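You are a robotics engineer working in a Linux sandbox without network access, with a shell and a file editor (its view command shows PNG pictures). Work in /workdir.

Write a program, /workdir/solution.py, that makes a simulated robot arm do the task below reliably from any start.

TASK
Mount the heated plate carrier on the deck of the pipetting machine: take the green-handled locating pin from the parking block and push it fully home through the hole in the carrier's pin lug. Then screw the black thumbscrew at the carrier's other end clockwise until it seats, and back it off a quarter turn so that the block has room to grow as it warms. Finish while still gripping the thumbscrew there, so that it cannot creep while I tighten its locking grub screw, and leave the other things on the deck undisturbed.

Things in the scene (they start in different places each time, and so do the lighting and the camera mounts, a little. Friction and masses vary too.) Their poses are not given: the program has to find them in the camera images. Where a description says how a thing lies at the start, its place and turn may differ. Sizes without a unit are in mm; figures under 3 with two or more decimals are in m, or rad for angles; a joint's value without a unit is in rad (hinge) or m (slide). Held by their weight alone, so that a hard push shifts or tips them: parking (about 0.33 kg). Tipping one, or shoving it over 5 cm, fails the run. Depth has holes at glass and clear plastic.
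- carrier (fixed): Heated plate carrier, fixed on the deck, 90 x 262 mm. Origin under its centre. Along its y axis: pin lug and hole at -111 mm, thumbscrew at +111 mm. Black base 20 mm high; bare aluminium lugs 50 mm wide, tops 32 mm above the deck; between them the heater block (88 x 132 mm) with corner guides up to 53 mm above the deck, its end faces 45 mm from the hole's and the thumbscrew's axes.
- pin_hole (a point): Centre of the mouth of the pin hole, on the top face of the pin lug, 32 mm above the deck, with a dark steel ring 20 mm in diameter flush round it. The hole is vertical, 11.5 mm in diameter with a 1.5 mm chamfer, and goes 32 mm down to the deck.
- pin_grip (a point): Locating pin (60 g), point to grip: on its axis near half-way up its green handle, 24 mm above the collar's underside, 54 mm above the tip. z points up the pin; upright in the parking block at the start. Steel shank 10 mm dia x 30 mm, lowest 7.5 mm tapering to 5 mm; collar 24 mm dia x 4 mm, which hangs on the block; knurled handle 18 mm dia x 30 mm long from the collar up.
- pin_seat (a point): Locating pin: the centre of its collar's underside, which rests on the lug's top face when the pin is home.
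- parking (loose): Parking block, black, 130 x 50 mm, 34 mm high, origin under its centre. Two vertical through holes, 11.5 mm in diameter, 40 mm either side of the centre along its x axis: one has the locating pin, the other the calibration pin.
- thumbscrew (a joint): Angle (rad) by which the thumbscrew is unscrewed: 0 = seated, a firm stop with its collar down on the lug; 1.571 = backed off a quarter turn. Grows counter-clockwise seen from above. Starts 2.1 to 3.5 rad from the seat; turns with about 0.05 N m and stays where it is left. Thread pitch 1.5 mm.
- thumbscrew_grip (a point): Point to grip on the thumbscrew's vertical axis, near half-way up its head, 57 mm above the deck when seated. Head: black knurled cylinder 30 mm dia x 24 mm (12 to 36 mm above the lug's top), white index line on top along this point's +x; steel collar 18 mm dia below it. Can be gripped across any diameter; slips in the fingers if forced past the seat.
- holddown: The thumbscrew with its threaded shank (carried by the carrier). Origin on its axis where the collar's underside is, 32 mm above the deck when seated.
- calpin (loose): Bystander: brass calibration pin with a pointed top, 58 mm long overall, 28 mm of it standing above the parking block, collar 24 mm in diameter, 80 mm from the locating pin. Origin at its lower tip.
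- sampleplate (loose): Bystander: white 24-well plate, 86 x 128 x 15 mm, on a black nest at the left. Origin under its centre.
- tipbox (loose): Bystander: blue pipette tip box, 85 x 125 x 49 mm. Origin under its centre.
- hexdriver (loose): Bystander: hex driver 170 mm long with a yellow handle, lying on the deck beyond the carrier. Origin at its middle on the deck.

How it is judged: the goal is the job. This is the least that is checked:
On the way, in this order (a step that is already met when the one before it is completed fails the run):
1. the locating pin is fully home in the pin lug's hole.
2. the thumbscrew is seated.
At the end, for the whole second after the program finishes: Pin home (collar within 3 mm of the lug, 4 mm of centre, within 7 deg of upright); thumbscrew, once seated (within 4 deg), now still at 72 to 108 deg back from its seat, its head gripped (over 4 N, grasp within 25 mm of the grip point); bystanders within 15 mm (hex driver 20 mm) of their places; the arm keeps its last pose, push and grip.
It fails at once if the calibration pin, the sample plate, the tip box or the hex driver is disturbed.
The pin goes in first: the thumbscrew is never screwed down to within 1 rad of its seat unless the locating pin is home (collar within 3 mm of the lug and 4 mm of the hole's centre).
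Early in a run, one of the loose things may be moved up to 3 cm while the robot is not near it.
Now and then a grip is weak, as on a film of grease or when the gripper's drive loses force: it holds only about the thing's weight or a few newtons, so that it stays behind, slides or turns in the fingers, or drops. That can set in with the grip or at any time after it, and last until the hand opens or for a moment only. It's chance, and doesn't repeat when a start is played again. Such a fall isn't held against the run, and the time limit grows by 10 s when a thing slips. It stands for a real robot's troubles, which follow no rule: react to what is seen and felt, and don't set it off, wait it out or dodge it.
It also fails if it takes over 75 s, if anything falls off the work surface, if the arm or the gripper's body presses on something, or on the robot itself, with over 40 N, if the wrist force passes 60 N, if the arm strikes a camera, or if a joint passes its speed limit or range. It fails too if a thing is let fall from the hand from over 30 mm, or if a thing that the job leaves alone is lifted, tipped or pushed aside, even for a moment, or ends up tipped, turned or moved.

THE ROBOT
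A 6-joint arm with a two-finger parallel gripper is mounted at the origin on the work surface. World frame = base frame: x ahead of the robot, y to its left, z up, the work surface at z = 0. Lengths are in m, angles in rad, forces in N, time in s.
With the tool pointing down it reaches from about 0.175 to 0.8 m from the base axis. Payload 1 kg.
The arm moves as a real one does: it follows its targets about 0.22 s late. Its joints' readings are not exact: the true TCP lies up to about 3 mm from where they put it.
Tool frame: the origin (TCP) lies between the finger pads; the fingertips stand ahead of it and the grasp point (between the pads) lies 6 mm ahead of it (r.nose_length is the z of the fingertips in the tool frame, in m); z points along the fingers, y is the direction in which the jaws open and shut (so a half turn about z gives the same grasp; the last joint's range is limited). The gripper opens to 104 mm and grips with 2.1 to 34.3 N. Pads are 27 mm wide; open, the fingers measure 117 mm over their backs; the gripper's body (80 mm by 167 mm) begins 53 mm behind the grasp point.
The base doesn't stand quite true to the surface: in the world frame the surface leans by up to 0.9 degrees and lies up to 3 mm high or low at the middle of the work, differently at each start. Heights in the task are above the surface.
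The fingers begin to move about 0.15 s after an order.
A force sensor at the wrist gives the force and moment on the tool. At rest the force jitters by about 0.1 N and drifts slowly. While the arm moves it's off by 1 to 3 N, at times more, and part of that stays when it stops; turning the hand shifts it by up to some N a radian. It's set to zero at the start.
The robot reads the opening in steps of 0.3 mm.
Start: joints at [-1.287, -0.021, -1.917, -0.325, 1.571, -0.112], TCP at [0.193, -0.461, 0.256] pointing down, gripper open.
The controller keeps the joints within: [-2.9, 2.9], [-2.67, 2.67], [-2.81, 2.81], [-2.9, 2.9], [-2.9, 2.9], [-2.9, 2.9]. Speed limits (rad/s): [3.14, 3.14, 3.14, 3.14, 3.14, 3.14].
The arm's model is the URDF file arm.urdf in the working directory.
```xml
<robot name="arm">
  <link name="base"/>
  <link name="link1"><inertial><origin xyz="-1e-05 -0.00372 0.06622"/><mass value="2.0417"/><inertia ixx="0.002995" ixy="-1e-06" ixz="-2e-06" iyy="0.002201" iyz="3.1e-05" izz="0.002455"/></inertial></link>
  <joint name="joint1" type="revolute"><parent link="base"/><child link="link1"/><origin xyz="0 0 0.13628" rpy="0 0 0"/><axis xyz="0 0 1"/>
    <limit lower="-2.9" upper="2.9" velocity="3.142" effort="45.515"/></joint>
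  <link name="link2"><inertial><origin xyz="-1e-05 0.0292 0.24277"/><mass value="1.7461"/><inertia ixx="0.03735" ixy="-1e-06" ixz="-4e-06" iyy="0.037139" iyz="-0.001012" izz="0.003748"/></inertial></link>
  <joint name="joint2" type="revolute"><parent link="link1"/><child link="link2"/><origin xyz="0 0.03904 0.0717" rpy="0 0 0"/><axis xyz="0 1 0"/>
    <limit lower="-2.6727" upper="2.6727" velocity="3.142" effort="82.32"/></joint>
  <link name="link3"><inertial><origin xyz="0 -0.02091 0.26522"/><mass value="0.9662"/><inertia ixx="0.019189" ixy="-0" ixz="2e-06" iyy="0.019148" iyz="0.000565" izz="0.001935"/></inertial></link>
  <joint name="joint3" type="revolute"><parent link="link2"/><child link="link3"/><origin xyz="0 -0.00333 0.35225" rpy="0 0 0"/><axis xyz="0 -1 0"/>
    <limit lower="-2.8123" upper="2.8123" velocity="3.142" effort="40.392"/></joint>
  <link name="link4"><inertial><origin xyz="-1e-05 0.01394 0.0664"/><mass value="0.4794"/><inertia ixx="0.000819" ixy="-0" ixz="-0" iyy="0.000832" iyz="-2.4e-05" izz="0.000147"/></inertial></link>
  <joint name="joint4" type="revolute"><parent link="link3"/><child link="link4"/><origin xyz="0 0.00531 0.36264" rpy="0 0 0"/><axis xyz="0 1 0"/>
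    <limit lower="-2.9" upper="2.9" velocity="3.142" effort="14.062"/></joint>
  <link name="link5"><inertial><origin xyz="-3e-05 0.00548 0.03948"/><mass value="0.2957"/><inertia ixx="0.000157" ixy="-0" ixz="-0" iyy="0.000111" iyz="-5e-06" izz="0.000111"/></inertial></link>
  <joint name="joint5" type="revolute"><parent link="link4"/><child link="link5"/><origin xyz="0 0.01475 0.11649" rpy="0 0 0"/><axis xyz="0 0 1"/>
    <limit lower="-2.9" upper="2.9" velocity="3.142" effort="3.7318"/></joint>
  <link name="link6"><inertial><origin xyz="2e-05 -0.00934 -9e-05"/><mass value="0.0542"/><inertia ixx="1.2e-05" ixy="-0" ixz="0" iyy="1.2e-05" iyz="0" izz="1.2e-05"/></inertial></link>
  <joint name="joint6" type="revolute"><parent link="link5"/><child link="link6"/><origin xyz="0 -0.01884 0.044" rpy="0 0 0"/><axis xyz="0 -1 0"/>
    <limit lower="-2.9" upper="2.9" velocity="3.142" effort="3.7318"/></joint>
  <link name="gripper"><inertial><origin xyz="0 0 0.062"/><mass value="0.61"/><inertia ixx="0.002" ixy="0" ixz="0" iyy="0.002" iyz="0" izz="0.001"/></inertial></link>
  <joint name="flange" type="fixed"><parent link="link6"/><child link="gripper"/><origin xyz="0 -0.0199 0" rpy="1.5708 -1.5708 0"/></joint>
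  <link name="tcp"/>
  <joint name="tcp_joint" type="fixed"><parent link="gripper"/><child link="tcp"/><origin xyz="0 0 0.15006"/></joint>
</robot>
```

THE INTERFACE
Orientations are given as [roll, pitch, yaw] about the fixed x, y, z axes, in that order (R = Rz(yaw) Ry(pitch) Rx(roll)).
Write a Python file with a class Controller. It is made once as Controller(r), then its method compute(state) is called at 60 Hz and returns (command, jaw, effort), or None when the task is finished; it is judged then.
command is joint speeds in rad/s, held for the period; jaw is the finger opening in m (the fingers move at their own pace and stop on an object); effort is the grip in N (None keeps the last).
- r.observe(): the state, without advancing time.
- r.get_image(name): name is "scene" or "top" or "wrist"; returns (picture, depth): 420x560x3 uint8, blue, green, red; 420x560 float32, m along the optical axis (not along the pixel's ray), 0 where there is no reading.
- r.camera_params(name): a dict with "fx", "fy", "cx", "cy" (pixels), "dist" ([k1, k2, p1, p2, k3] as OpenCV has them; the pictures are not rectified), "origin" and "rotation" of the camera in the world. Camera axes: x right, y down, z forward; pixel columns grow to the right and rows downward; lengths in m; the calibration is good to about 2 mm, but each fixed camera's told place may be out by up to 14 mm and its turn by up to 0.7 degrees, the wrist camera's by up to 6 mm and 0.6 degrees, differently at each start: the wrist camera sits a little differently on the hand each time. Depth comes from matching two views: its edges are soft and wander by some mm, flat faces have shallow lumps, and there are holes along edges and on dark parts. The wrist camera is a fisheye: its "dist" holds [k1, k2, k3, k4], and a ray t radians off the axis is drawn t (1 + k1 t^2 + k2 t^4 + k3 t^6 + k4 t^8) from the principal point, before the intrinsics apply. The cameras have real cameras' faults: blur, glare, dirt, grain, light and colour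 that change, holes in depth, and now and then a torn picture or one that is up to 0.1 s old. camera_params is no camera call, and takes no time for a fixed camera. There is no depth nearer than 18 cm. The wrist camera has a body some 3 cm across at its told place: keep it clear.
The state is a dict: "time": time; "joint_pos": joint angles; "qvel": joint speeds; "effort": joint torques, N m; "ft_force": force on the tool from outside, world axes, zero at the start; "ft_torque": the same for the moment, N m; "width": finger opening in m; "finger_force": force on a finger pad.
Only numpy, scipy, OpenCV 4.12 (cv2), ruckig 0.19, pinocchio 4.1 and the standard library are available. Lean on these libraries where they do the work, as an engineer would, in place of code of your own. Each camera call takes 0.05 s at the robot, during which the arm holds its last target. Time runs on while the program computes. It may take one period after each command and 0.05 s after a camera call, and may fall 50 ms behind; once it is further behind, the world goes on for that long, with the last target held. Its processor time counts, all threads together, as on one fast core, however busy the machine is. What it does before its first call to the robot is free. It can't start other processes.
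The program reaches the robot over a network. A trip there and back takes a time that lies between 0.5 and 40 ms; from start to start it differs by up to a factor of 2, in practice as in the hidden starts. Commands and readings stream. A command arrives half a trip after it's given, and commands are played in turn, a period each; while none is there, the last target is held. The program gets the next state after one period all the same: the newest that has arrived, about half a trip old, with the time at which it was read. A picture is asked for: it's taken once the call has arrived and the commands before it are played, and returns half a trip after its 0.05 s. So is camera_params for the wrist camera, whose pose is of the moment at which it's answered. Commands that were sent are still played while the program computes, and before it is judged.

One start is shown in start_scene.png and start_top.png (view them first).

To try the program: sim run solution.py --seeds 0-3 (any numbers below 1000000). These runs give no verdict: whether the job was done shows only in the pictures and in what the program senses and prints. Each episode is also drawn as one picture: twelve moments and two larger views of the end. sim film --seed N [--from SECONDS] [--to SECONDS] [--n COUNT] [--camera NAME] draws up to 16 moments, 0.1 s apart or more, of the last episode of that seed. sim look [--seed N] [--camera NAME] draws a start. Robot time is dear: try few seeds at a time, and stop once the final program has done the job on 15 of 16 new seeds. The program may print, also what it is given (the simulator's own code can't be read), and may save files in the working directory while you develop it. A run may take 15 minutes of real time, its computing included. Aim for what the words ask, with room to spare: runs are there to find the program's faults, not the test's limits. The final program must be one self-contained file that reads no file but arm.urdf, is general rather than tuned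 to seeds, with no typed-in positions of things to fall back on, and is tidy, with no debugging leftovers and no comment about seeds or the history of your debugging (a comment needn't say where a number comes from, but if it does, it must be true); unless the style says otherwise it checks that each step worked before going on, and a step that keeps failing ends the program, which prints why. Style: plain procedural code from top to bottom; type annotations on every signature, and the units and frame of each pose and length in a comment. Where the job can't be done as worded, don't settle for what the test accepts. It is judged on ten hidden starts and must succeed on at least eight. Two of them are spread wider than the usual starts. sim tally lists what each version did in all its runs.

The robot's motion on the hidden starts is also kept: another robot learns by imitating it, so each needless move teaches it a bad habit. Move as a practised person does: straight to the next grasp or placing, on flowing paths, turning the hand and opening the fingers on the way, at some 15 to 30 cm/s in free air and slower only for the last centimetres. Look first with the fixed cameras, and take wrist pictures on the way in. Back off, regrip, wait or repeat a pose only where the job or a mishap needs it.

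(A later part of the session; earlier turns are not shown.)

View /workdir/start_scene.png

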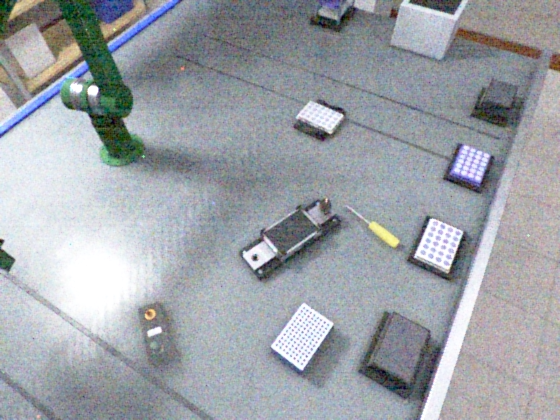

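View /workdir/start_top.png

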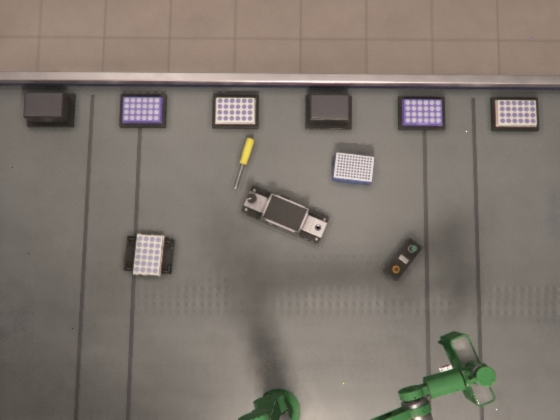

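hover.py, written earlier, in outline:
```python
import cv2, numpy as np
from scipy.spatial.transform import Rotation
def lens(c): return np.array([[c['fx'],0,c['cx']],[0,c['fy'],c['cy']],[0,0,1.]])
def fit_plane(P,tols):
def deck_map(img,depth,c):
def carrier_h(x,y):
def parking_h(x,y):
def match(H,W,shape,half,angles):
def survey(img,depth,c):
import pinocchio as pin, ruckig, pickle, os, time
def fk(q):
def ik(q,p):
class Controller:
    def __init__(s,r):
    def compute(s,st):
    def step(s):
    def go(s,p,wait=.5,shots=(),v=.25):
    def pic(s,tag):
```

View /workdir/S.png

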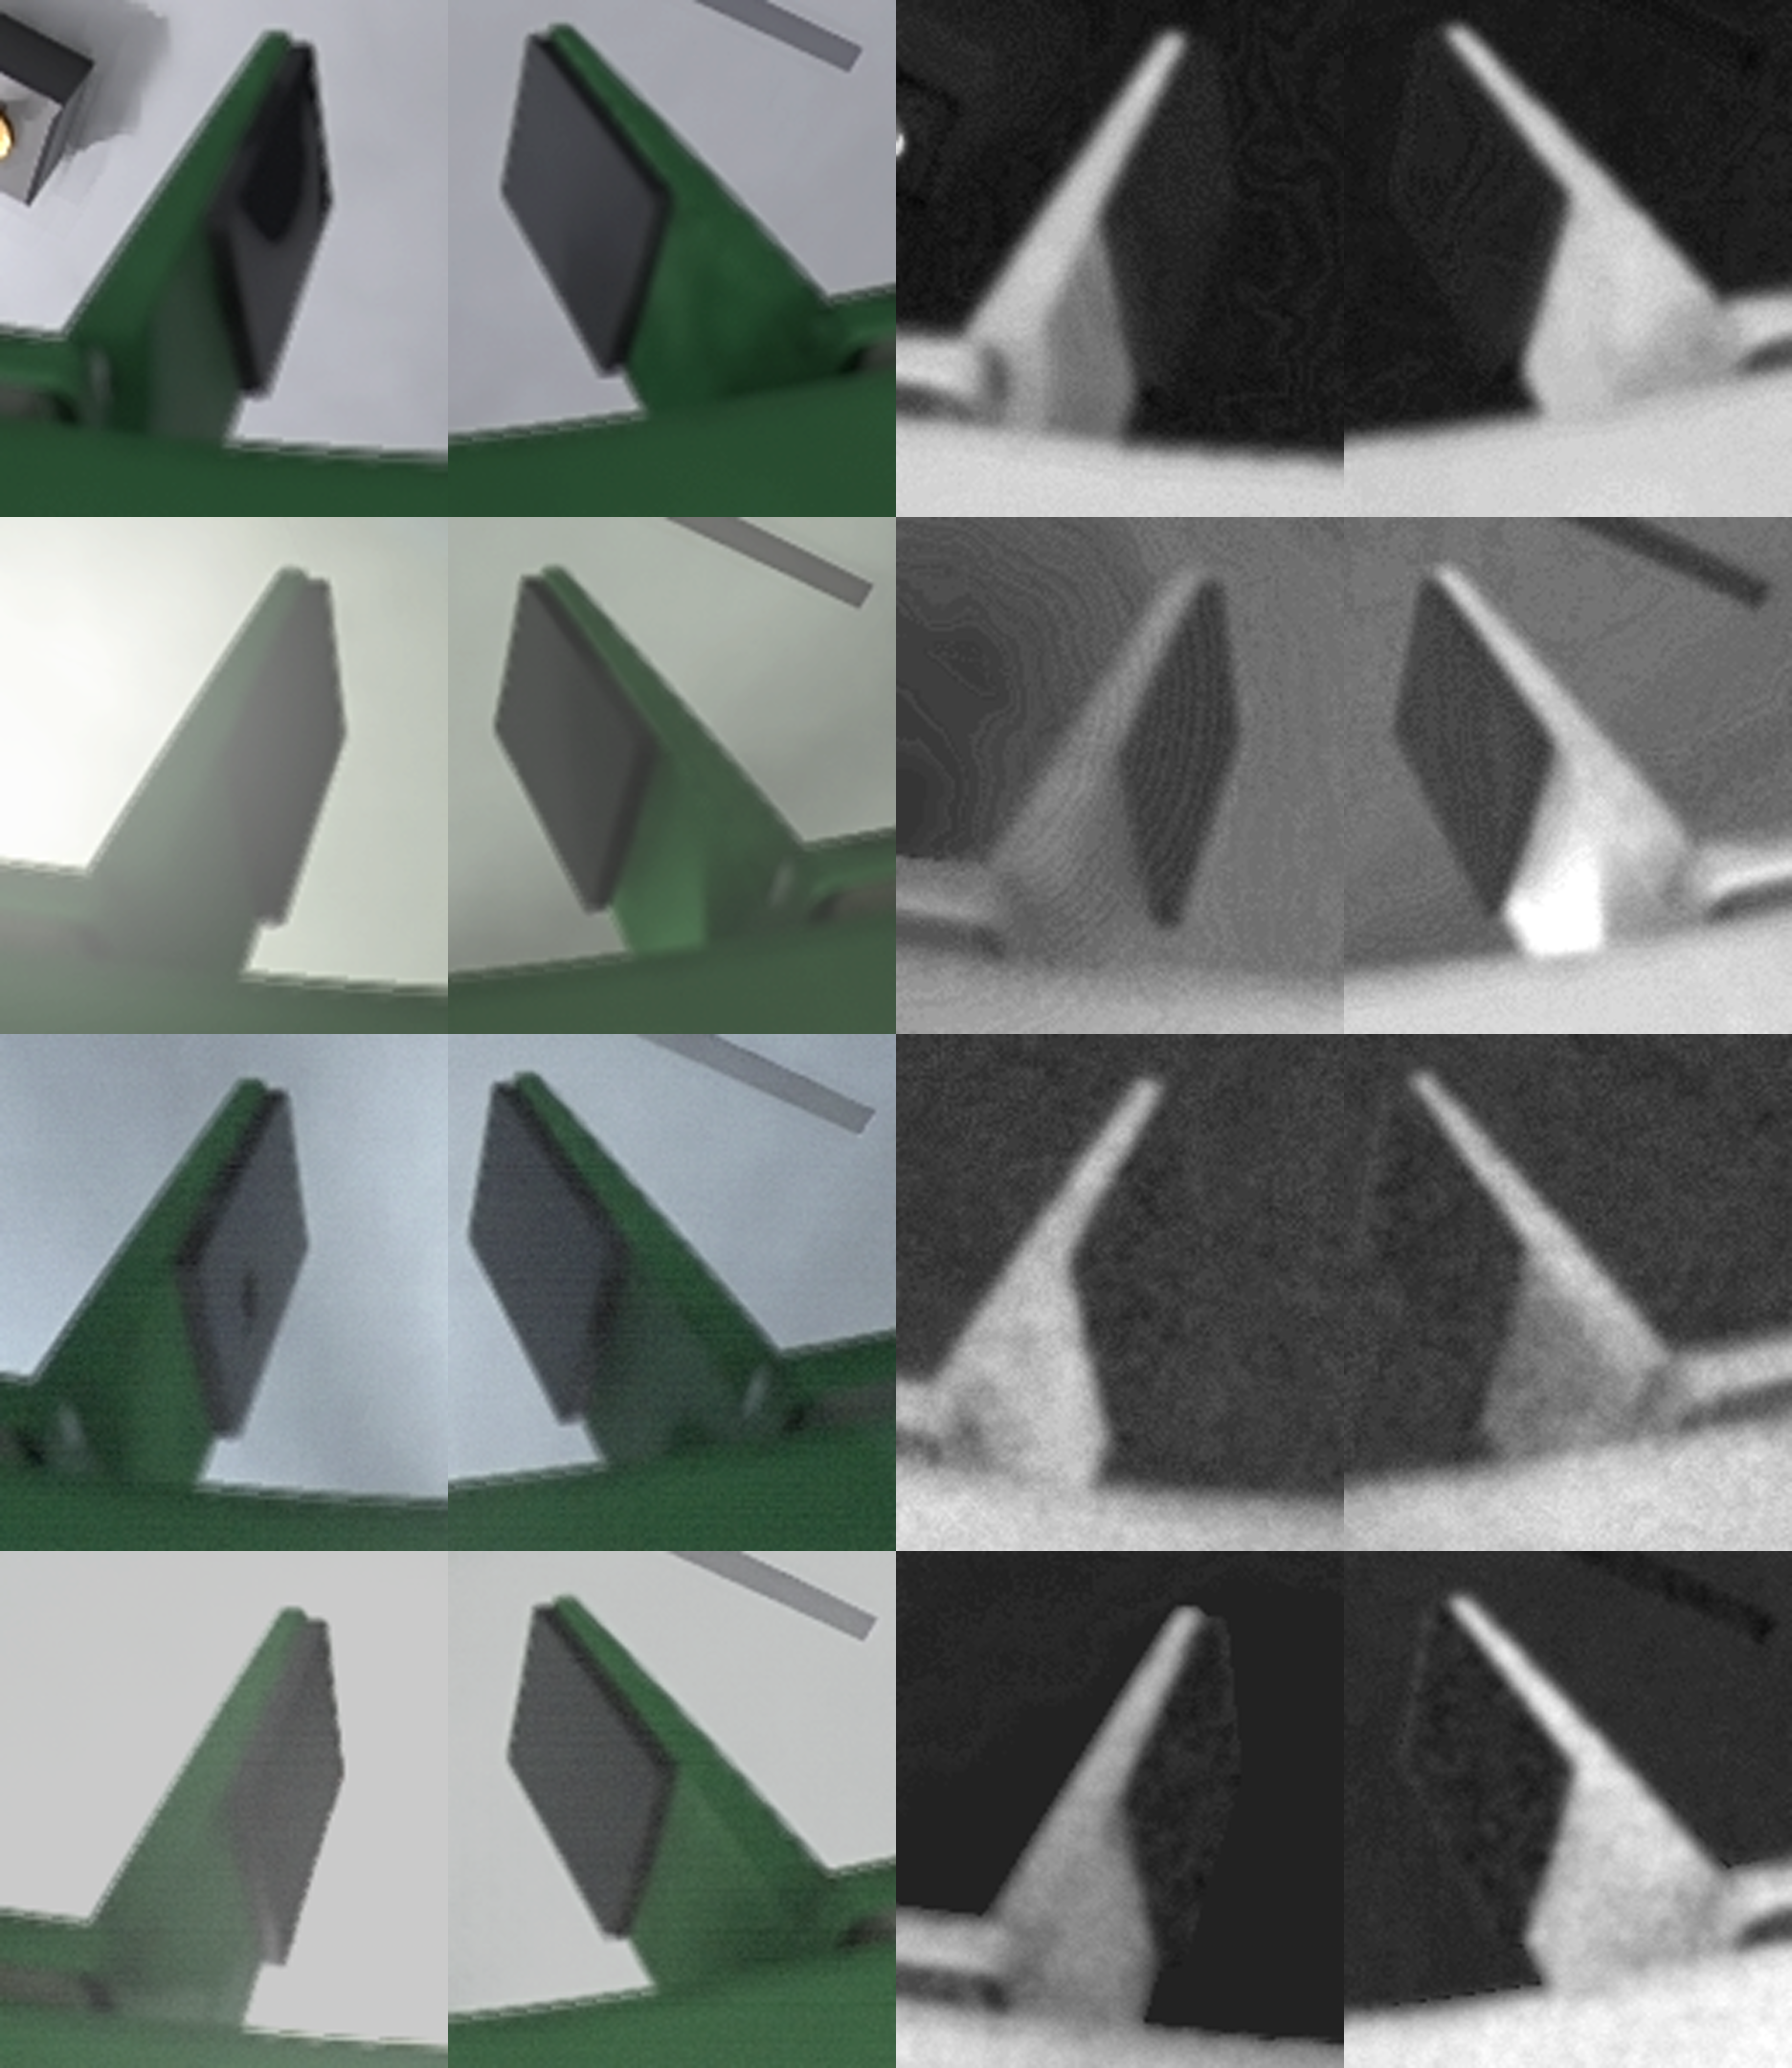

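```bash
cd /workdir; cat > per.py <<'E'
import pickle,cv2,numpy as np,pinocchio as pin
from hover import fk,lens,fit_plane
from scipy.spatial.transform import Rotation as R
from scipy.optimize import least_squares
np.set_printoptions(precision=2,suppress=True,linewidth=170)
c=pickle.load(open('d/h445.pkl','rb'))['cw'];K=lens(c);DI=c['dist']
uv=np.stack(np.meshgrid(np.arange(560.),np.arange(420.)),-1)
RAY=np.dstack([cv2.fisheye.undistortPoints(uv,K,DI),np.ones((420,560))]).astype('f4')
def told(o):
    c=o['cw'];return fk(o['pics'][0][3]['joint_pos']).inverse()*pin.SE3(R.from_euler('xyz',c['rotation']).as_matrix(),c['origin'])
def project(T,P):
    L=(P.reshape(-1,3)-T.translation)@T.rotation
    return cv2.fisheye.distortPoints((L[:,:2]/L[:,2:])[None],K,DI).reshape(P.shape[:-1]+(2,))
def sample(im,px,interp=cv2.INTER_LINEAR): return cv2.remap(im,px.astype('f4'),None,interp)
class View:
    def __init__(s,im,d,T):
        s.im=im.astype('f4');s.T=T;s.d=d
        P=(RAY[::5,::5]*d[::5,::5,None])[d[::5,::5]>0]@T.rotation.T+T.translation
        s.pl=fit_plane(P,(.02,.008,.004,.003))
    def at(s,xy,h): return project(s.T,np.concatenate([xy,(xy@s.pl[:2]+s.pl[2]+h)[...,None]],-1))
    def grid(s,c,half,cell):
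        g=np.arange(-half,half+cell/2,cell);return c+np.stack(np.meshgrid(g,g,indexing='ij'),-1)
def find_hole(v,c):
    G=v.grid(c,.055,.001);g=sample(v.im,v.at(G,.032)).mean(2)
    r=np.hypot(*np.mgrid[-14:15,-14:15]);t=(r>10).astype('f4');m=((r<14.5)&((r<5)|(r>7.5))).astype('f4')
    s=np.nan_to_num(cv2.matchTemplate(g,t,cv2.TM_CCOEFF_NORMED,mask=m),posinf=0);i,j=np.unravel_index(s.argmax(),s.shape)
    return G[i+14,j+14],s[i,j]
def find_top(v,c,h,rad):
    G=v.grid(c,.07,.001);px=v.at(G,h);d=sample(v.d,px,cv2.INTER_NEAREST)
    P=(sample(RAY,px)*d[...,None])@v.T.rotation.T+v.T.translation
    H=P[...,2]-P[...,:2]@v.pl[:2]-v.pl[2]
    on=np.where(d>0,np.where(abs(H-h)<.003,1,-1),0).astype('f4')
    n=int(rad*1000)+4;r=np.hypot(*np.mgrid[-n:n+1,-n:n+1])/1000
    t=((r<rad)/(r<rad).sum()-.5*((r>rad)&(r<n/1000))/((r>rad)&(r<n/1000)).sum()).astype('f4')
    s=cv2.filter2D(on,-1,t);i=np.unravel_index(s.argmax(),s.shape)
    return G[i],s[i]/1.5,np.median(H[(np.linalg.norm(G-G[i],axis=2)<rad*.7)&(d>0)])
def rim(v,c,h,rad,dark=False):
    a=np.arange(60)*np.pi/30;U=np.c_[np.cos(a),np.sin(a)];r=rad
    for w in(.0025,.0015):
        rs=r+np.arange(-w,w+1e-6,.00025)
        S=cv2.GaussianBlur(sample(v.im,v.at(c+U[:,None]*rs[:,None],h)),(3,3),0)
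        g=np.gradient(S,axis=1);g=g.mean(2) if dark else np.linalg.norm(g,axis=2)
        k=g.argmax(1);wt=np.clip(g.max(1)/np.percentile(g.max(1),70),0,1)
        e=rs[k]
        f=least_squares(lambda x:np.r_[wt*(U@x[:2]+x[2]-e),(x[2]-rad)*2],[0,0,r],loss='cauchy',f_scale=.0003,x_scale=.001)
        c=c+f.x[:2];r=f.x[2]
    return c,r,(abs(f.fun[:-1]/np.maximum(wt,1e-3))<.0005).mean()
E
cat > a3.py <<'E'
from per import *
cams={}
for k in (529,445,574):
    o=pickle.load(open(f'd/h{k}.pkl','rb'));C=told(o)
    obs=[]
    for tag,(im,d),a,b,n in o['pics']:
        if tag in('hole','cal','still','mov'):
            Tt=fk(b['joint_pos']);v=View(im,d,Tt*C);p,s=find_hole(v,o['hole']);p,r,q=rim(v,p,.032,.01,True)
            P=np.r_[p,p@v.pl[:2]+v.pl[2]+.032];N=np.r_[-v.pl[:2],1]
            if s>.6:obs.append((tag,Tt,v.T.actInv(P),v.T.rotation.T@N,s,r,q,b['qvel'],b['joint_pos']))
    def cam(x):return pin.SE3(pin.exp3(x[3:6])@C.rotation,C.translation+x[:3])
    def res(x):
        c=cam(x);return np.r_[np.concatenate([np.r_[(t[1]*c).act(t[2])-x[6:9],((t[1]*c).rotation@t[3])[:2]*.5-x[9:11]] for t in obs if t[0]!='mov']),x[2]]
    f=least_squares(res,np.zeros(11));print(k,f.x[:3]*1000,np.degrees(f.x[3:6]));cams[k]=f.x[:6];Cc=cam(f.x)
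    for t in obs:print('  ',t[0],((t[1]*Cc).act(t[2])-f.x[6:9])*1000,np.array([t[4],t[5]*1000,t[6]]),(fk(t[8]+t[7]*.01).translation-t[1].translation)*1e5)
    for tag,(im,d),a,b,n in o['pics']:
        if tag in('pin','screw'):
            v=View(im,d,fk(b['joint_pos'])*Cc);h,rad,g=(.068,.009,o['pn']) if tag=='pin' else(.0687,.015,o['sc'])
            p,s,hh=find_top(v,g,h,rad);p2,r,q=rim(v,p,h,rad);print('  ',tag,p*1000,np.array([s,hh*1000]),p2*1000,np.array([r*1000,q]), np.linalg.norm(p2-f.x[6:8]))
pickle.dump(cams,open('cams.pkl','wb'))
E
python a3.py
```

```text
529 [ 3.02 -3.2   0.  ] [-0.5   0.21  0.16]
   hole [0.03 0.04 0.03] [0.84 9.57 1.  ] [-1.15  0.83 -0.99]
   hole [-0.03 -0.02 -0.06] [0.88 9.69 1.  ] [-1.43 -0.31 -2.51]
   cal [ 0.09  0.03 -0.01] [0.77 9.39 1.  ] [-1.1   0.4  -1.06]
   cal [ 0.05 -0.16  0.02] [0.62 9.11 0.98] [-1.36 -0.3  -0.8 ]
   cal [ 0.01  0.02 -0.02] [0.74 9.33 1.  ] [ 0.27 -1.11  0.42]
   cal [0.03 0.09 0.01] [0.81 9.51 1.  ] [-0.22 -2.01 -0.71]
   still [0.19 0.01 0.05] [0.85 9.6  1.  ] [1.22 0.61 0.71]
   mov [-1.41  0.13 -0.18] [0.83 9.56 1.  ] [-43.42   2.41  -0.9 ]
   mov [-4.15 -0.05  0.1 ] [0.82 9.5  1.  ] [-105.78    0.24    2.02]
   mov [-5.17 -0.03  0.06] [0.83 9.54 1.  ] [-122.75    0.31   -0.52]
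   mov [-5.71 -0.01  0.06] [0.85 9.53 1.  ] [-125.15   -1.97    1.46]
   still [-0.37  0.01 -0.02] [0.8  9.46 1.  ] [ 0.7  -0.29  1.27]
   pin [ 538.39 -264.05] [ 0.69 67.61] [ 537.35 -264.2 ] [8.28 0.88] 0.2729092183655262
   pin [ 538.39 -264.05] [ 0.72 67.85] [ 537.35 -264.07] [8.29 0.9 ] 0.27278480307052627
   pin [ 538.39 -264.05] [ 0.25 67.17] [ 537.25 -264.07] [8.3  0.87] 0.27276703585769885
   screw [578.15 205.4 ] [ 0.74 68.59] [578.8  205.67] [14.92  0.63] 0.2233856570614556
   screw [578.15 205.4 ] [ 0.68 68.47] [578.72 205.02] [14.54  0.63] 0.22277070684045056
   screw [578.15 205.4 ] [ 0.2  68.03] [578.7  204.81] [14.44  0.72] 0.22256664775824753
445 [2.69 3.11 0.  ] [-0.15  0.26  0.02]
   hole [ 0.08 -0.02 -0.15] [ 0.9  10.03  1.  ] [ 0.74 -1.57 -2.  ]
   hole [-0.05  0.03 -0.07] [ 0.89 10.07  1.  ] [-0.45 -0.93 -1.52]
   cal [-0.    0.07  0.02] [ 0.88 10.03  0.98] [ 0.53 -0.08  0.43]
   cal [ 0.06 -0.04  0.02] [ 0.9  10.01  1.  ] [-0.07 -1.07 -0.64]
   cal [-0.03 -0.02  0.03] [ 0.9  10.03  1.  ] [1.4  0.   2.09]
   cal [-0.02  0.01  0.07] [ 0.89 10.04  1.  ] [0.36 0.31 0.21]
   still [-0.03 -0.02 -0.02] [ 0.89 10.09  1.  ] [ 0.54  0.73 -1.02]
   mov [-1.96 -0.12 -0.65] [ 0.88 10.08  1.  ] [-47.61  -1.11 -10.11]
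   mov [-4.15 -0.08  0.13] [0.88 9.97 1.  ] [-104.45   -0.89    2.16]
   mov [-5.37  0.01  0.04] [0.89 9.94 1.  ] [-122.2     0.88    0.21]
   mov [-5.8   0.03  0.05] [0.88 9.92 1.  ] [-126.63    0.8    -1.08]
   still [-0.01 -0.02  0.09] [0.89 9.99 1.  ] [-0.07 -3.    1.55]
   pin [ 441.61 -429.05] [ 0.72 68.17] [ 440.36 -428.75] [8.53 0.9 ] 0.49902651060062975
   pin [ 441.61 -428.05] [ 0.74 68.08] [ 440.7  -428.21] [8.58 0.73] 0.49839449392365465
   pin [ 441.61 -428.05] [ 0.47 68.18] [ 441.45 -428.31] [8.97 0.6 ] 0.49812928724342087
   screw [587.42 217.92] [ 0.77 68.93] [588.23 217.64] [15.08  0.62] 0.22300744222400182
   screw [587.42 217.92] [ 0.78 68.83] [588.02 217.56] [15.07  0.65] 0.22301548058450046
   screw [587.42 216.92] [ 0.5 68.9] [587.94 217.69] [15.13  0.6 ] 0.2231628659625882
574 [ 5.28 -1.2   0.  ] [ 0.27  0.1  -0.27]
   hole [ 0.02  0.09 -0.22] [0.9 9.9 1. ] [-0.55 -0.36  0.28]
   hole [-0.06  0.03 -0.05] [0.9  9.92 1.  ] [-0.02 -0.23 -0.49]
   cal [ 0.02 -0.1   0.05] [0.9  9.74 1.  ] [-0.04  1.48 -1.54]
   cal [-0.11  0.01  0.02] [0.89 9.99 1.  ] [0.52 0.55 1.06]
   cal [-0.   -0.05  0.01] [ 0.92 10.01  1.  ] [0.95 0.19 1.01]
   cal [0.06 0.04 0.08] [ 0.91 10.    1.  ] [ 0.59 -0.19  1.16]
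   still [-0.13 -0.01  0.06] [0.92 9.99 1.  ] [0.86 0.08 0.91]
   mov [-1.9   0.29 -0.23] [ 0.89 10.    1.  ] [-44.25   3.94  -3.9 ]
   mov [-5.32 -0.04  0.15] [0.91 9.85 1.  ] [-105.76   -3.29    2.13]
   mov [-5.45 -0.02  0.08] [0.9  9.81 1.  ] [-122.15   -0.33   -1.17]
   mov [-5.92  0.04  0.05] [0.88 9.78 1.  ] [-125.02    0.24   -0.06]
   still [ 0.2  -0.    0.05] [0.89 9.99 1.  ] [-0.81  0.04  0.57]
   pin [ 586.39 -231.95] [ 0.7  68.07] [ 585.41 -233.32] [8.33 0.97] 0.11908385319339844
   pin [ 586.39 -233.95] [ 0.72 68.05] [ 585.35 -233.35] [8.46 0.95] 0.11908334289264742
   pin [ 586.39 -233.95] [ 0.75 68.34] [ 585.93 -233.87] [9.06 0.73] 0.11981111272678445
   screw [608.58  78.92] [ 0.71 69.22] [609.49  78.87] [15.01  0.5 ] 0.22246758301223815
   screw [608.58  78.92] [ 0.68 69.08] [609.45  78.28] [14.53  0.83] 0.22191070931926668
   screw [608.58  79.92] [ 0.69 68.97] [609.3   78.27] [14.45  0.85] 0.2218458867532572
```

```bash
cd /workdir; cat > a4.py <<'E'
from per import *
cams=pickle.load(open('cams.pkl','rb'))
def edges(m,w):
    zt,xp,xf,y0,y1,xb,zb,dy=m
    segs=[]
    for s in(1,-1):
        segs+=[((.011,s*(w+dy),zt),(-.011,s*(w+dy),zt),(0,0,1)),((-xp,s*(w+dy),.013),(-xp,s*(w+dy),-.015),(-1,0,0)),
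          ((xf,s*(w+y0),.012),(xf,s*(w+y1),-.028),(0,s,0))]
    segs+=[((xb,-.02,zb),(xb,.02,zb),(0,0,1))]
    t=np.linspace(0,1,12)[:,None]
    P=np.concatenate([np.array(a)*(1-t)+np.array(b)*t for a,b,n in segs])
    Tn=np.repeat([np.subtract(b,a) for a,b,n in segs],12,0);O=np.repeat([n for a,b,n in segs],12,0)
    return P,Tn,O
def measure(g,C,P,Tn,O,W):
    p=project(C,P);t=project(C,P+Tn*.01)-p;n=t[:,::-1]*[1,-1];n/=np.linalg.norm(n,axis=1)[:,None]
    n*=np.sign(((project(C,P+O*.001)-p)*n).sum(1))[:,None]
    s=np.arange(-W,W+.01,.25);S=sample(g,p[:,None]+n[:,None]*s[:,None]);G=np.gradient(cv2.GaussianBlur(S,(9,1),2),axis=1)
    return p+n*s[G.argmax(1)][:,None],n
data=[]
for i,k in enumerate(cams):
    o=pickle.load(open(f'd/h{k}.pkl','rb'));C=told(o);x=cams[k]
    for j in (0,1,2,4,7,8,15):
        tag,(im,d),a,b,n=o['pics'][j]
        data.append((i,im,cv2.GaussianBlur(im.astype('f4').mean(2),(0,0),.7),b['width']/2,pin.SE3(pin.exp3(x[3:])@C.rotation,C.translation+x[:3])))
m0=np.array([.016,.0135,.0135,.007,.014,.04,-.047,0]);x=np.r_[m0,0,0,0]
cam=lambda x,d:pin.SE3(d[4].rotation,d[4].translation+[0,0,x[8+d[0]]])
for W in(14,8,4,3):
    ms=[measure(d[2],cam(x,d),*edges(x[:8],d[3]),W) for d in data]
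    def res(x):return np.r_[np.concatenate([((project(cam(x,d),edges(x[:8],d[3])[0])-p)*n).sum(1) for d,(p,n) in zip(data,ms)]),(x[:8]-m0)*[1e4,100,300,10,10,300,100,1e4]]
    f=least_squares(res,x,loss='soft_l1',f_scale=.4,x_scale=.001);x=f.x;print(x*1000,np.median(abs(f.fun)))
print(np.median(f.fun[:-8].reshape(len(data),7,12),axis=2))
L=[]
for d in data[0::7]+data[2::7]:
    im=cv2.resize(d[1][240:410,110:510],None,fx=2.5,fy=2.5)
    for p in project(cam(x,d),edges(x[:8],d[3])[0]):cv2.circle(im,tuple(np.round((p+.5-[110,240])*2.5-.5).astype(int).tolist()),1,(0,0,255),-1)
    L.append(im)
cv2.imwrite('S.png',np.hstack([np.vstack(L[:3]),np.vstack(L[3:])]))
E
python a4.py
```

View /workdir/S.png

```text
[ 16.    12.7   13.2    6.36   8.73  50.93 -64.62  -0.17   1.84  -0.07  -0.92] 0.25817368890698045
[ 16.    12.72  13.4    6.28   9.03  45.82 -55.77  -0.16   2.2   -0.15  -1.35] 0.2652741235173561
[ 16.    12.72  13.44   6.26   9.    41.87 -48.85  -0.16   2.36  -0.17  -1.45] 0.2528668194420781
[ 16.    12.72  13.46   6.25   8.98  47.2  -58.33  -0.15   2.3   -0.18  -1.4 ] 0.2506227867965099
[[-0.45  0.    1.02 -0.1   0.5   1.5  -1.33]
 [-0.45 -0.12  1.02 -0.22  0.    1.88 -2.18]
 [ 1.91  0.    0.51 -0.24 -0.25  0.49 -0.82]
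 [-0.22  0.    0.51 -0.49 -0.5   0.49  1.06]
 [ 0.03  0.25  0.76  0.76  0.12  1.11  0.45]
 [ 0.03  0.    0.5   0.01 -0.    0.99  1.57]
 [ 0.03  0.    0.51 -0.24 -0.25  0.49 -0.79]
 [ 0.    0.   -0.24  0.25 -0.12 -0.62 -0.25]
 [ 0.    0.13  0.01  0.5   0.   -0.5  -1.  ]
 [-0.   -0.   -0.5   0.25 -0.   -1.01 -1.87]
 [-0.   -0.13 -0.25 -0.   -0.   -0.64  0.01]
 [-0.   -0.   -0.01  0.37  1.37 -0.64  1.13]
 [-0.   -0.   -0.5   0.25 -0.    0.24  0.88]
 [-0.   -0.   -0.01  0.25 -0.   -0.52 -0.11]
 [-0.04  0.   -0.25 -0.03  0.   -1.01 -0.45]
 [-0.04  0.13 -0.24  0.47 -0.87  0.99  0.05]
 [ 0.35  0.   -0.26 -0.01 -0.25  0.22  0.3 ]
 [-0.03  0.   -0.76 -0.01 -0.   -0.27 -0.32]
 [-0.03  0.   -0.26  0.24 -0.   -0.02  0.31]
 [-0.03  0.   -0.01 -0.01 -0.   -1.03  0.82]
 [-0.03  0.   -0.52 -0.01 -0.   -0.03  0.81]]
```

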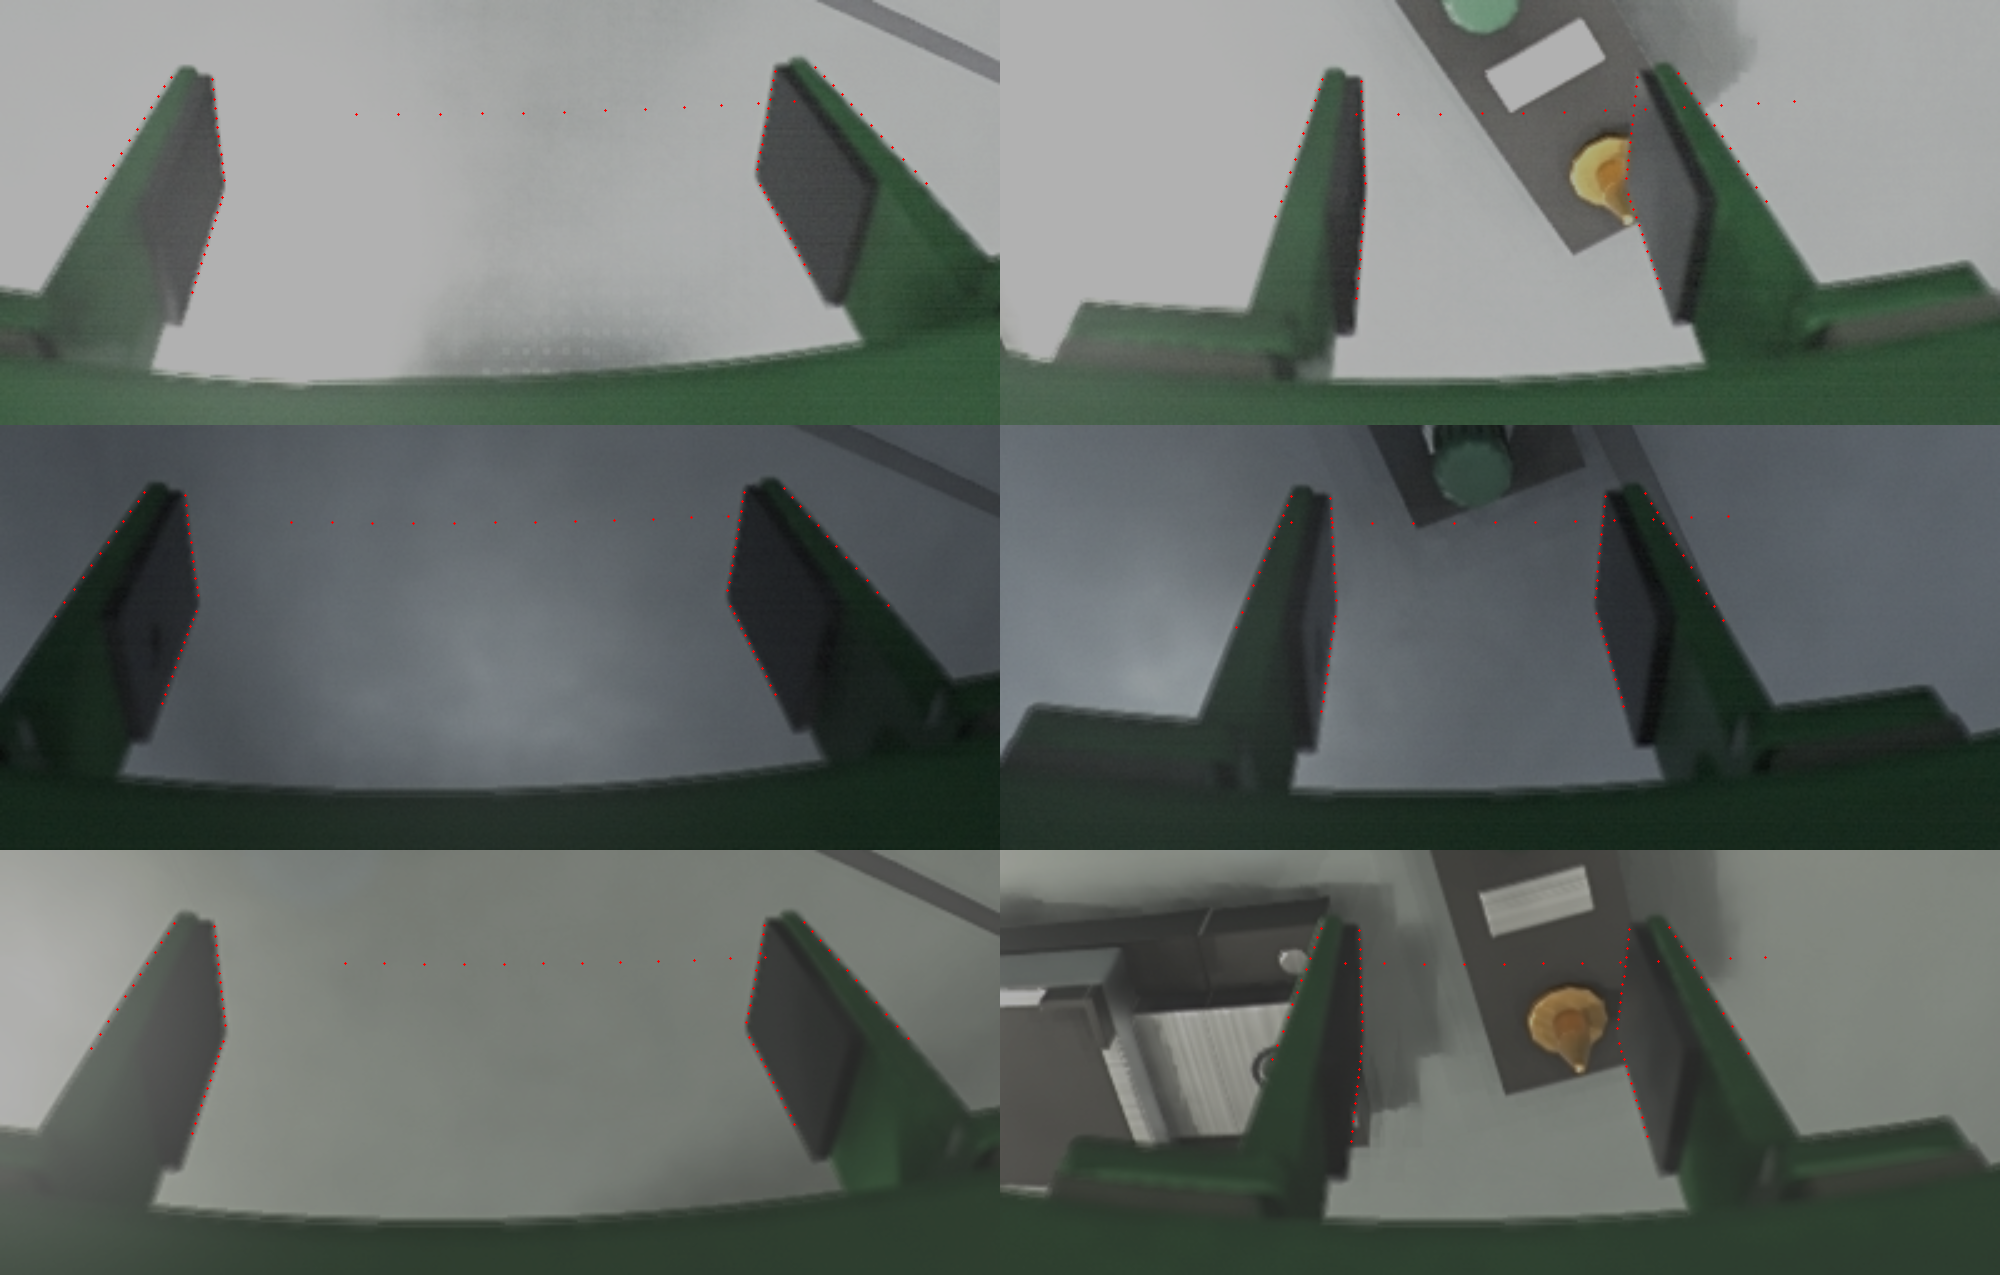

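```bash
cd /workdir; python - <<'E'
s=open('a4.py').read()
s=s.replace(".007,.014,.04,-.047,0]);x=np.r_[m0,0,0,0]",".0063,.009,.04,-.0886,0]);x=np.r_[m0,0,0,0,0,0,0]")
s=s.replace("-p)*n).sum(1) for d","-p)*n).sum(1)+x[11+d[0]]*1000 for d").replace("10,10,300,100,1e4","10,10,10,10,1e4").replace("W in(14,8,4,3)","W in(25,14,8,4,3)")
s+='''
m=x[:8]
for d in data:
    C0=told(o);y=np.zeros(7);P,Tn,O=edges(m,d[3])
    cc=lambda y:pin.SE3(pin.exp3(y[3:6])@C0.rotation,C0.translation+y[:3])
    for W in(25,8,3):
        p,n=measure(d[2],cc(y),P,Tn,O,W)
        y=least_squares(lambda y:np.r_[((project(cc(y),P)-p)*n).sum(1)+y[6],y/np.array([.004]*3+[.005]*3+[.7])*.6],y,loss='soft_l1',f_scale=.5,x_scale=[.001]*6+[1]).x
    E=cc(y)*cam(x,d).inverse();q=np.array([0,0,.07]);print(d[0],round(d[3],3),y[:3]*1000,np.degrees(y[3:6]),round(y[6],2),'err',(E.act(q)-q)*1000)
'''
open('a4.py','w').write(s)
E
python a4.py
```

```text
[ 16.    12.64  13.32   6.2    8.92  41.04 -92.26  -0.04   0.59   0.92  -0.73  -0.25   0.55   0.52] 0.3655165758631038
[ 16.    12.66  13.33   6.27   8.98  41.47 -92.72  -0.11   0.74   0.99  -0.96  -0.39   0.4    0.3 ] 0.31388366832694825
[ 16.    12.63  13.31   6.26   8.99  42.29 -93.26  -0.09   0.76   1.06  -0.87  -0.36   0.45   0.34] 0.36696632610581936
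[ 16.    12.66  13.32   6.21   8.94  43.45 -94.14  -0.04   0.68   1.01  -0.86  -0.28   0.51   0.43] 0.37200183465553716
[ 16.    12.67  13.34   6.2    8.92  45.12 -95.46  -0.04   0.61   1.07  -0.9   -0.29   0.53   0.43] 0.29387257703225694
[[ 0.52 -0.66  0.48  0.37 -0.04  1.09 -0.36]
 [ 0.27 -0.79  0.6   0.24 -0.54  1.47 -0.11]
 [ 0.37 -0.54  0.21 -0.54 -0.8   0.32 -0.36]
 [ 0.24 -0.54  0.21 -0.66 -1.05  0.32 -0.11]
 [ 0.49 -0.29  0.22  0.21 -0.42  0.58 -0.11]
 [ 0.49 -0.54 -0.03 -0.29 -0.55  0.7  -0.48]
 [ 0.24 -0.54  0.22 -0.54 -0.8   0.45 -0.73]
 [-0.53  0.28 -0.1  -0.27  0.02 -0.49 -0.25]
 [-0.53  0.28  0.03 -0.02  0.27 -0.48 -0.01]
 [-0.26  0.27 -0.24  0.    0.27 -0.76  0.74]
 [-0.39  0.02  0.    0.    0.27 -0.5   0.74]
 [-0.26  0.27  0.01  2.38  1.52 -0.38  0.25]
 [-0.26  0.27 -0.49  0.25  0.27  0.5   0.76]
 [-0.26  0.27  0.13  0.25  0.27 -0.5  -0.5 ]
 [-0.3   0.05 -0.31 -0.06  0.18 -0.83  0.85]
 [-0.05  0.3  -0.06  0.19 -0.57  1.05 -0.4 ]
 [ 0.57  0.18 -0.32 -0.07 -0.08  0.04  0.1 ]
 [-0.06  0.18 -0.58 -0.07  0.05 -0.08 -0.28]
 [-0.06  0.18 -0.08  0.43  0.17  0.17  0.22]
 [-0.06  0.18 -0.07  0.18  0.17 -0.84 -0.28]
 [-0.06  0.18 -0.57  0.18  0.17 -0.08  0.6 ]]
0 0.052 [ 2.53 -4.28  0.4 ] [-0.78  0.6  -0.04] -0.44 err [0.9  0.21 0.32]
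0 0.052 [ 2.71 -4.31  0.27] [-0.81  0.61  0.03] -0.35 err [1.1  0.19 0.21]
0 0.025 [ 2.29 -3.11  0.76] [-0.11  0.62 -0.23] -0.05 err [ 0.8  -0.66  0.9 ]
0 0.025 [ 2.94 -2.9   0.37] [-0.29  0.49  0.14] 0.11 err [ 0.89 -0.41  0.26]
0 0.025 [ 2.7  -3.18  0.41] [-0.42  0.52  0.11] -0.28 err [ 0.78 -0.19  0.32]
0 0.025 [ 2.59 -4.32  0.61] [-0.54  0.52 -0.37] -0.07 err [ 0.79 -0.16  0.48]
0 0.025 [ 3.14 -2.97  0.37] [-0.24  0.36  0.03] 0.0 err [ 0.66 -0.48  0.07]
1 0.052 [3.31 3.6  1.08] [-0.05 -0.11  0.11] 0.58 err [-0.65 -0.   -0.52]
1 0.052 [3.32 3.8  0.98] [-0.03 -0.1   0.18] 0.4 err [-0.62  0.03 -0.6 ]
1 0.025 [2.8  3.43 1.4 ] [-0.1  -0.02  0.08] 0.56 err [-0.86  0.02 -0.07]
1 0.025 [3.1  3.68 1.14] [-0.02 -0.03  0.12] 0.51 err [-0.6  -0.07 -0.34]
1 0.025 [1.64 2.66 1.72] [-0.57  0.2   0.  ] -0.23 err [-1.25  1.03  0.51]
1 0.025 [3.02 2.84 1.07] [-0.3   0.    0.05] 0.37 err [-0.55  0.18 -0.4 ]
1 0.025 [3.04 3.87 1.  ] [-0.07  0.01  0.31] 0.43 err [-0.54  0.02 -0.43]
2 0.052 [ 5.47 -0.83 -0.74] [ 0.39 -0.1  -0.28] 0.56 err [-0.51 -0.06 -0.13]
2 0.052 [ 5.36 -1.13 -1.13] [0.08 0.2  0.05] 0.23 err [ 0.36  0.24 -0.11]
2 0.025 [ 3.88  0.19 -0.41] [ 0.8   0.61 -0.11] 0.32 err [ 0.37 -0.72  1.39]
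2 0.025 [ 5.31 -1.68 -0.74] [ 0.12 -0.08 -0.34] 0.46 err [-0.56  0.14 -0.15]
2 0.025 [ 5.72 -1.84 -0.75] [ 0.23 -0.22 -0.6 ] 0.23 err [-0.59  0.01 -0.35]
2 0.025 [ 5.62  0.55 -1.07] [ 0.51 -0.03  0.36] 0.46 err [-0.26 -0.09 -0.33]
2 0.025 [ 5.42 -1.58 -0.56] [ 0.23 -0.14 -0.44] 0.42 err [-0.67  0.03 -0.05]
```

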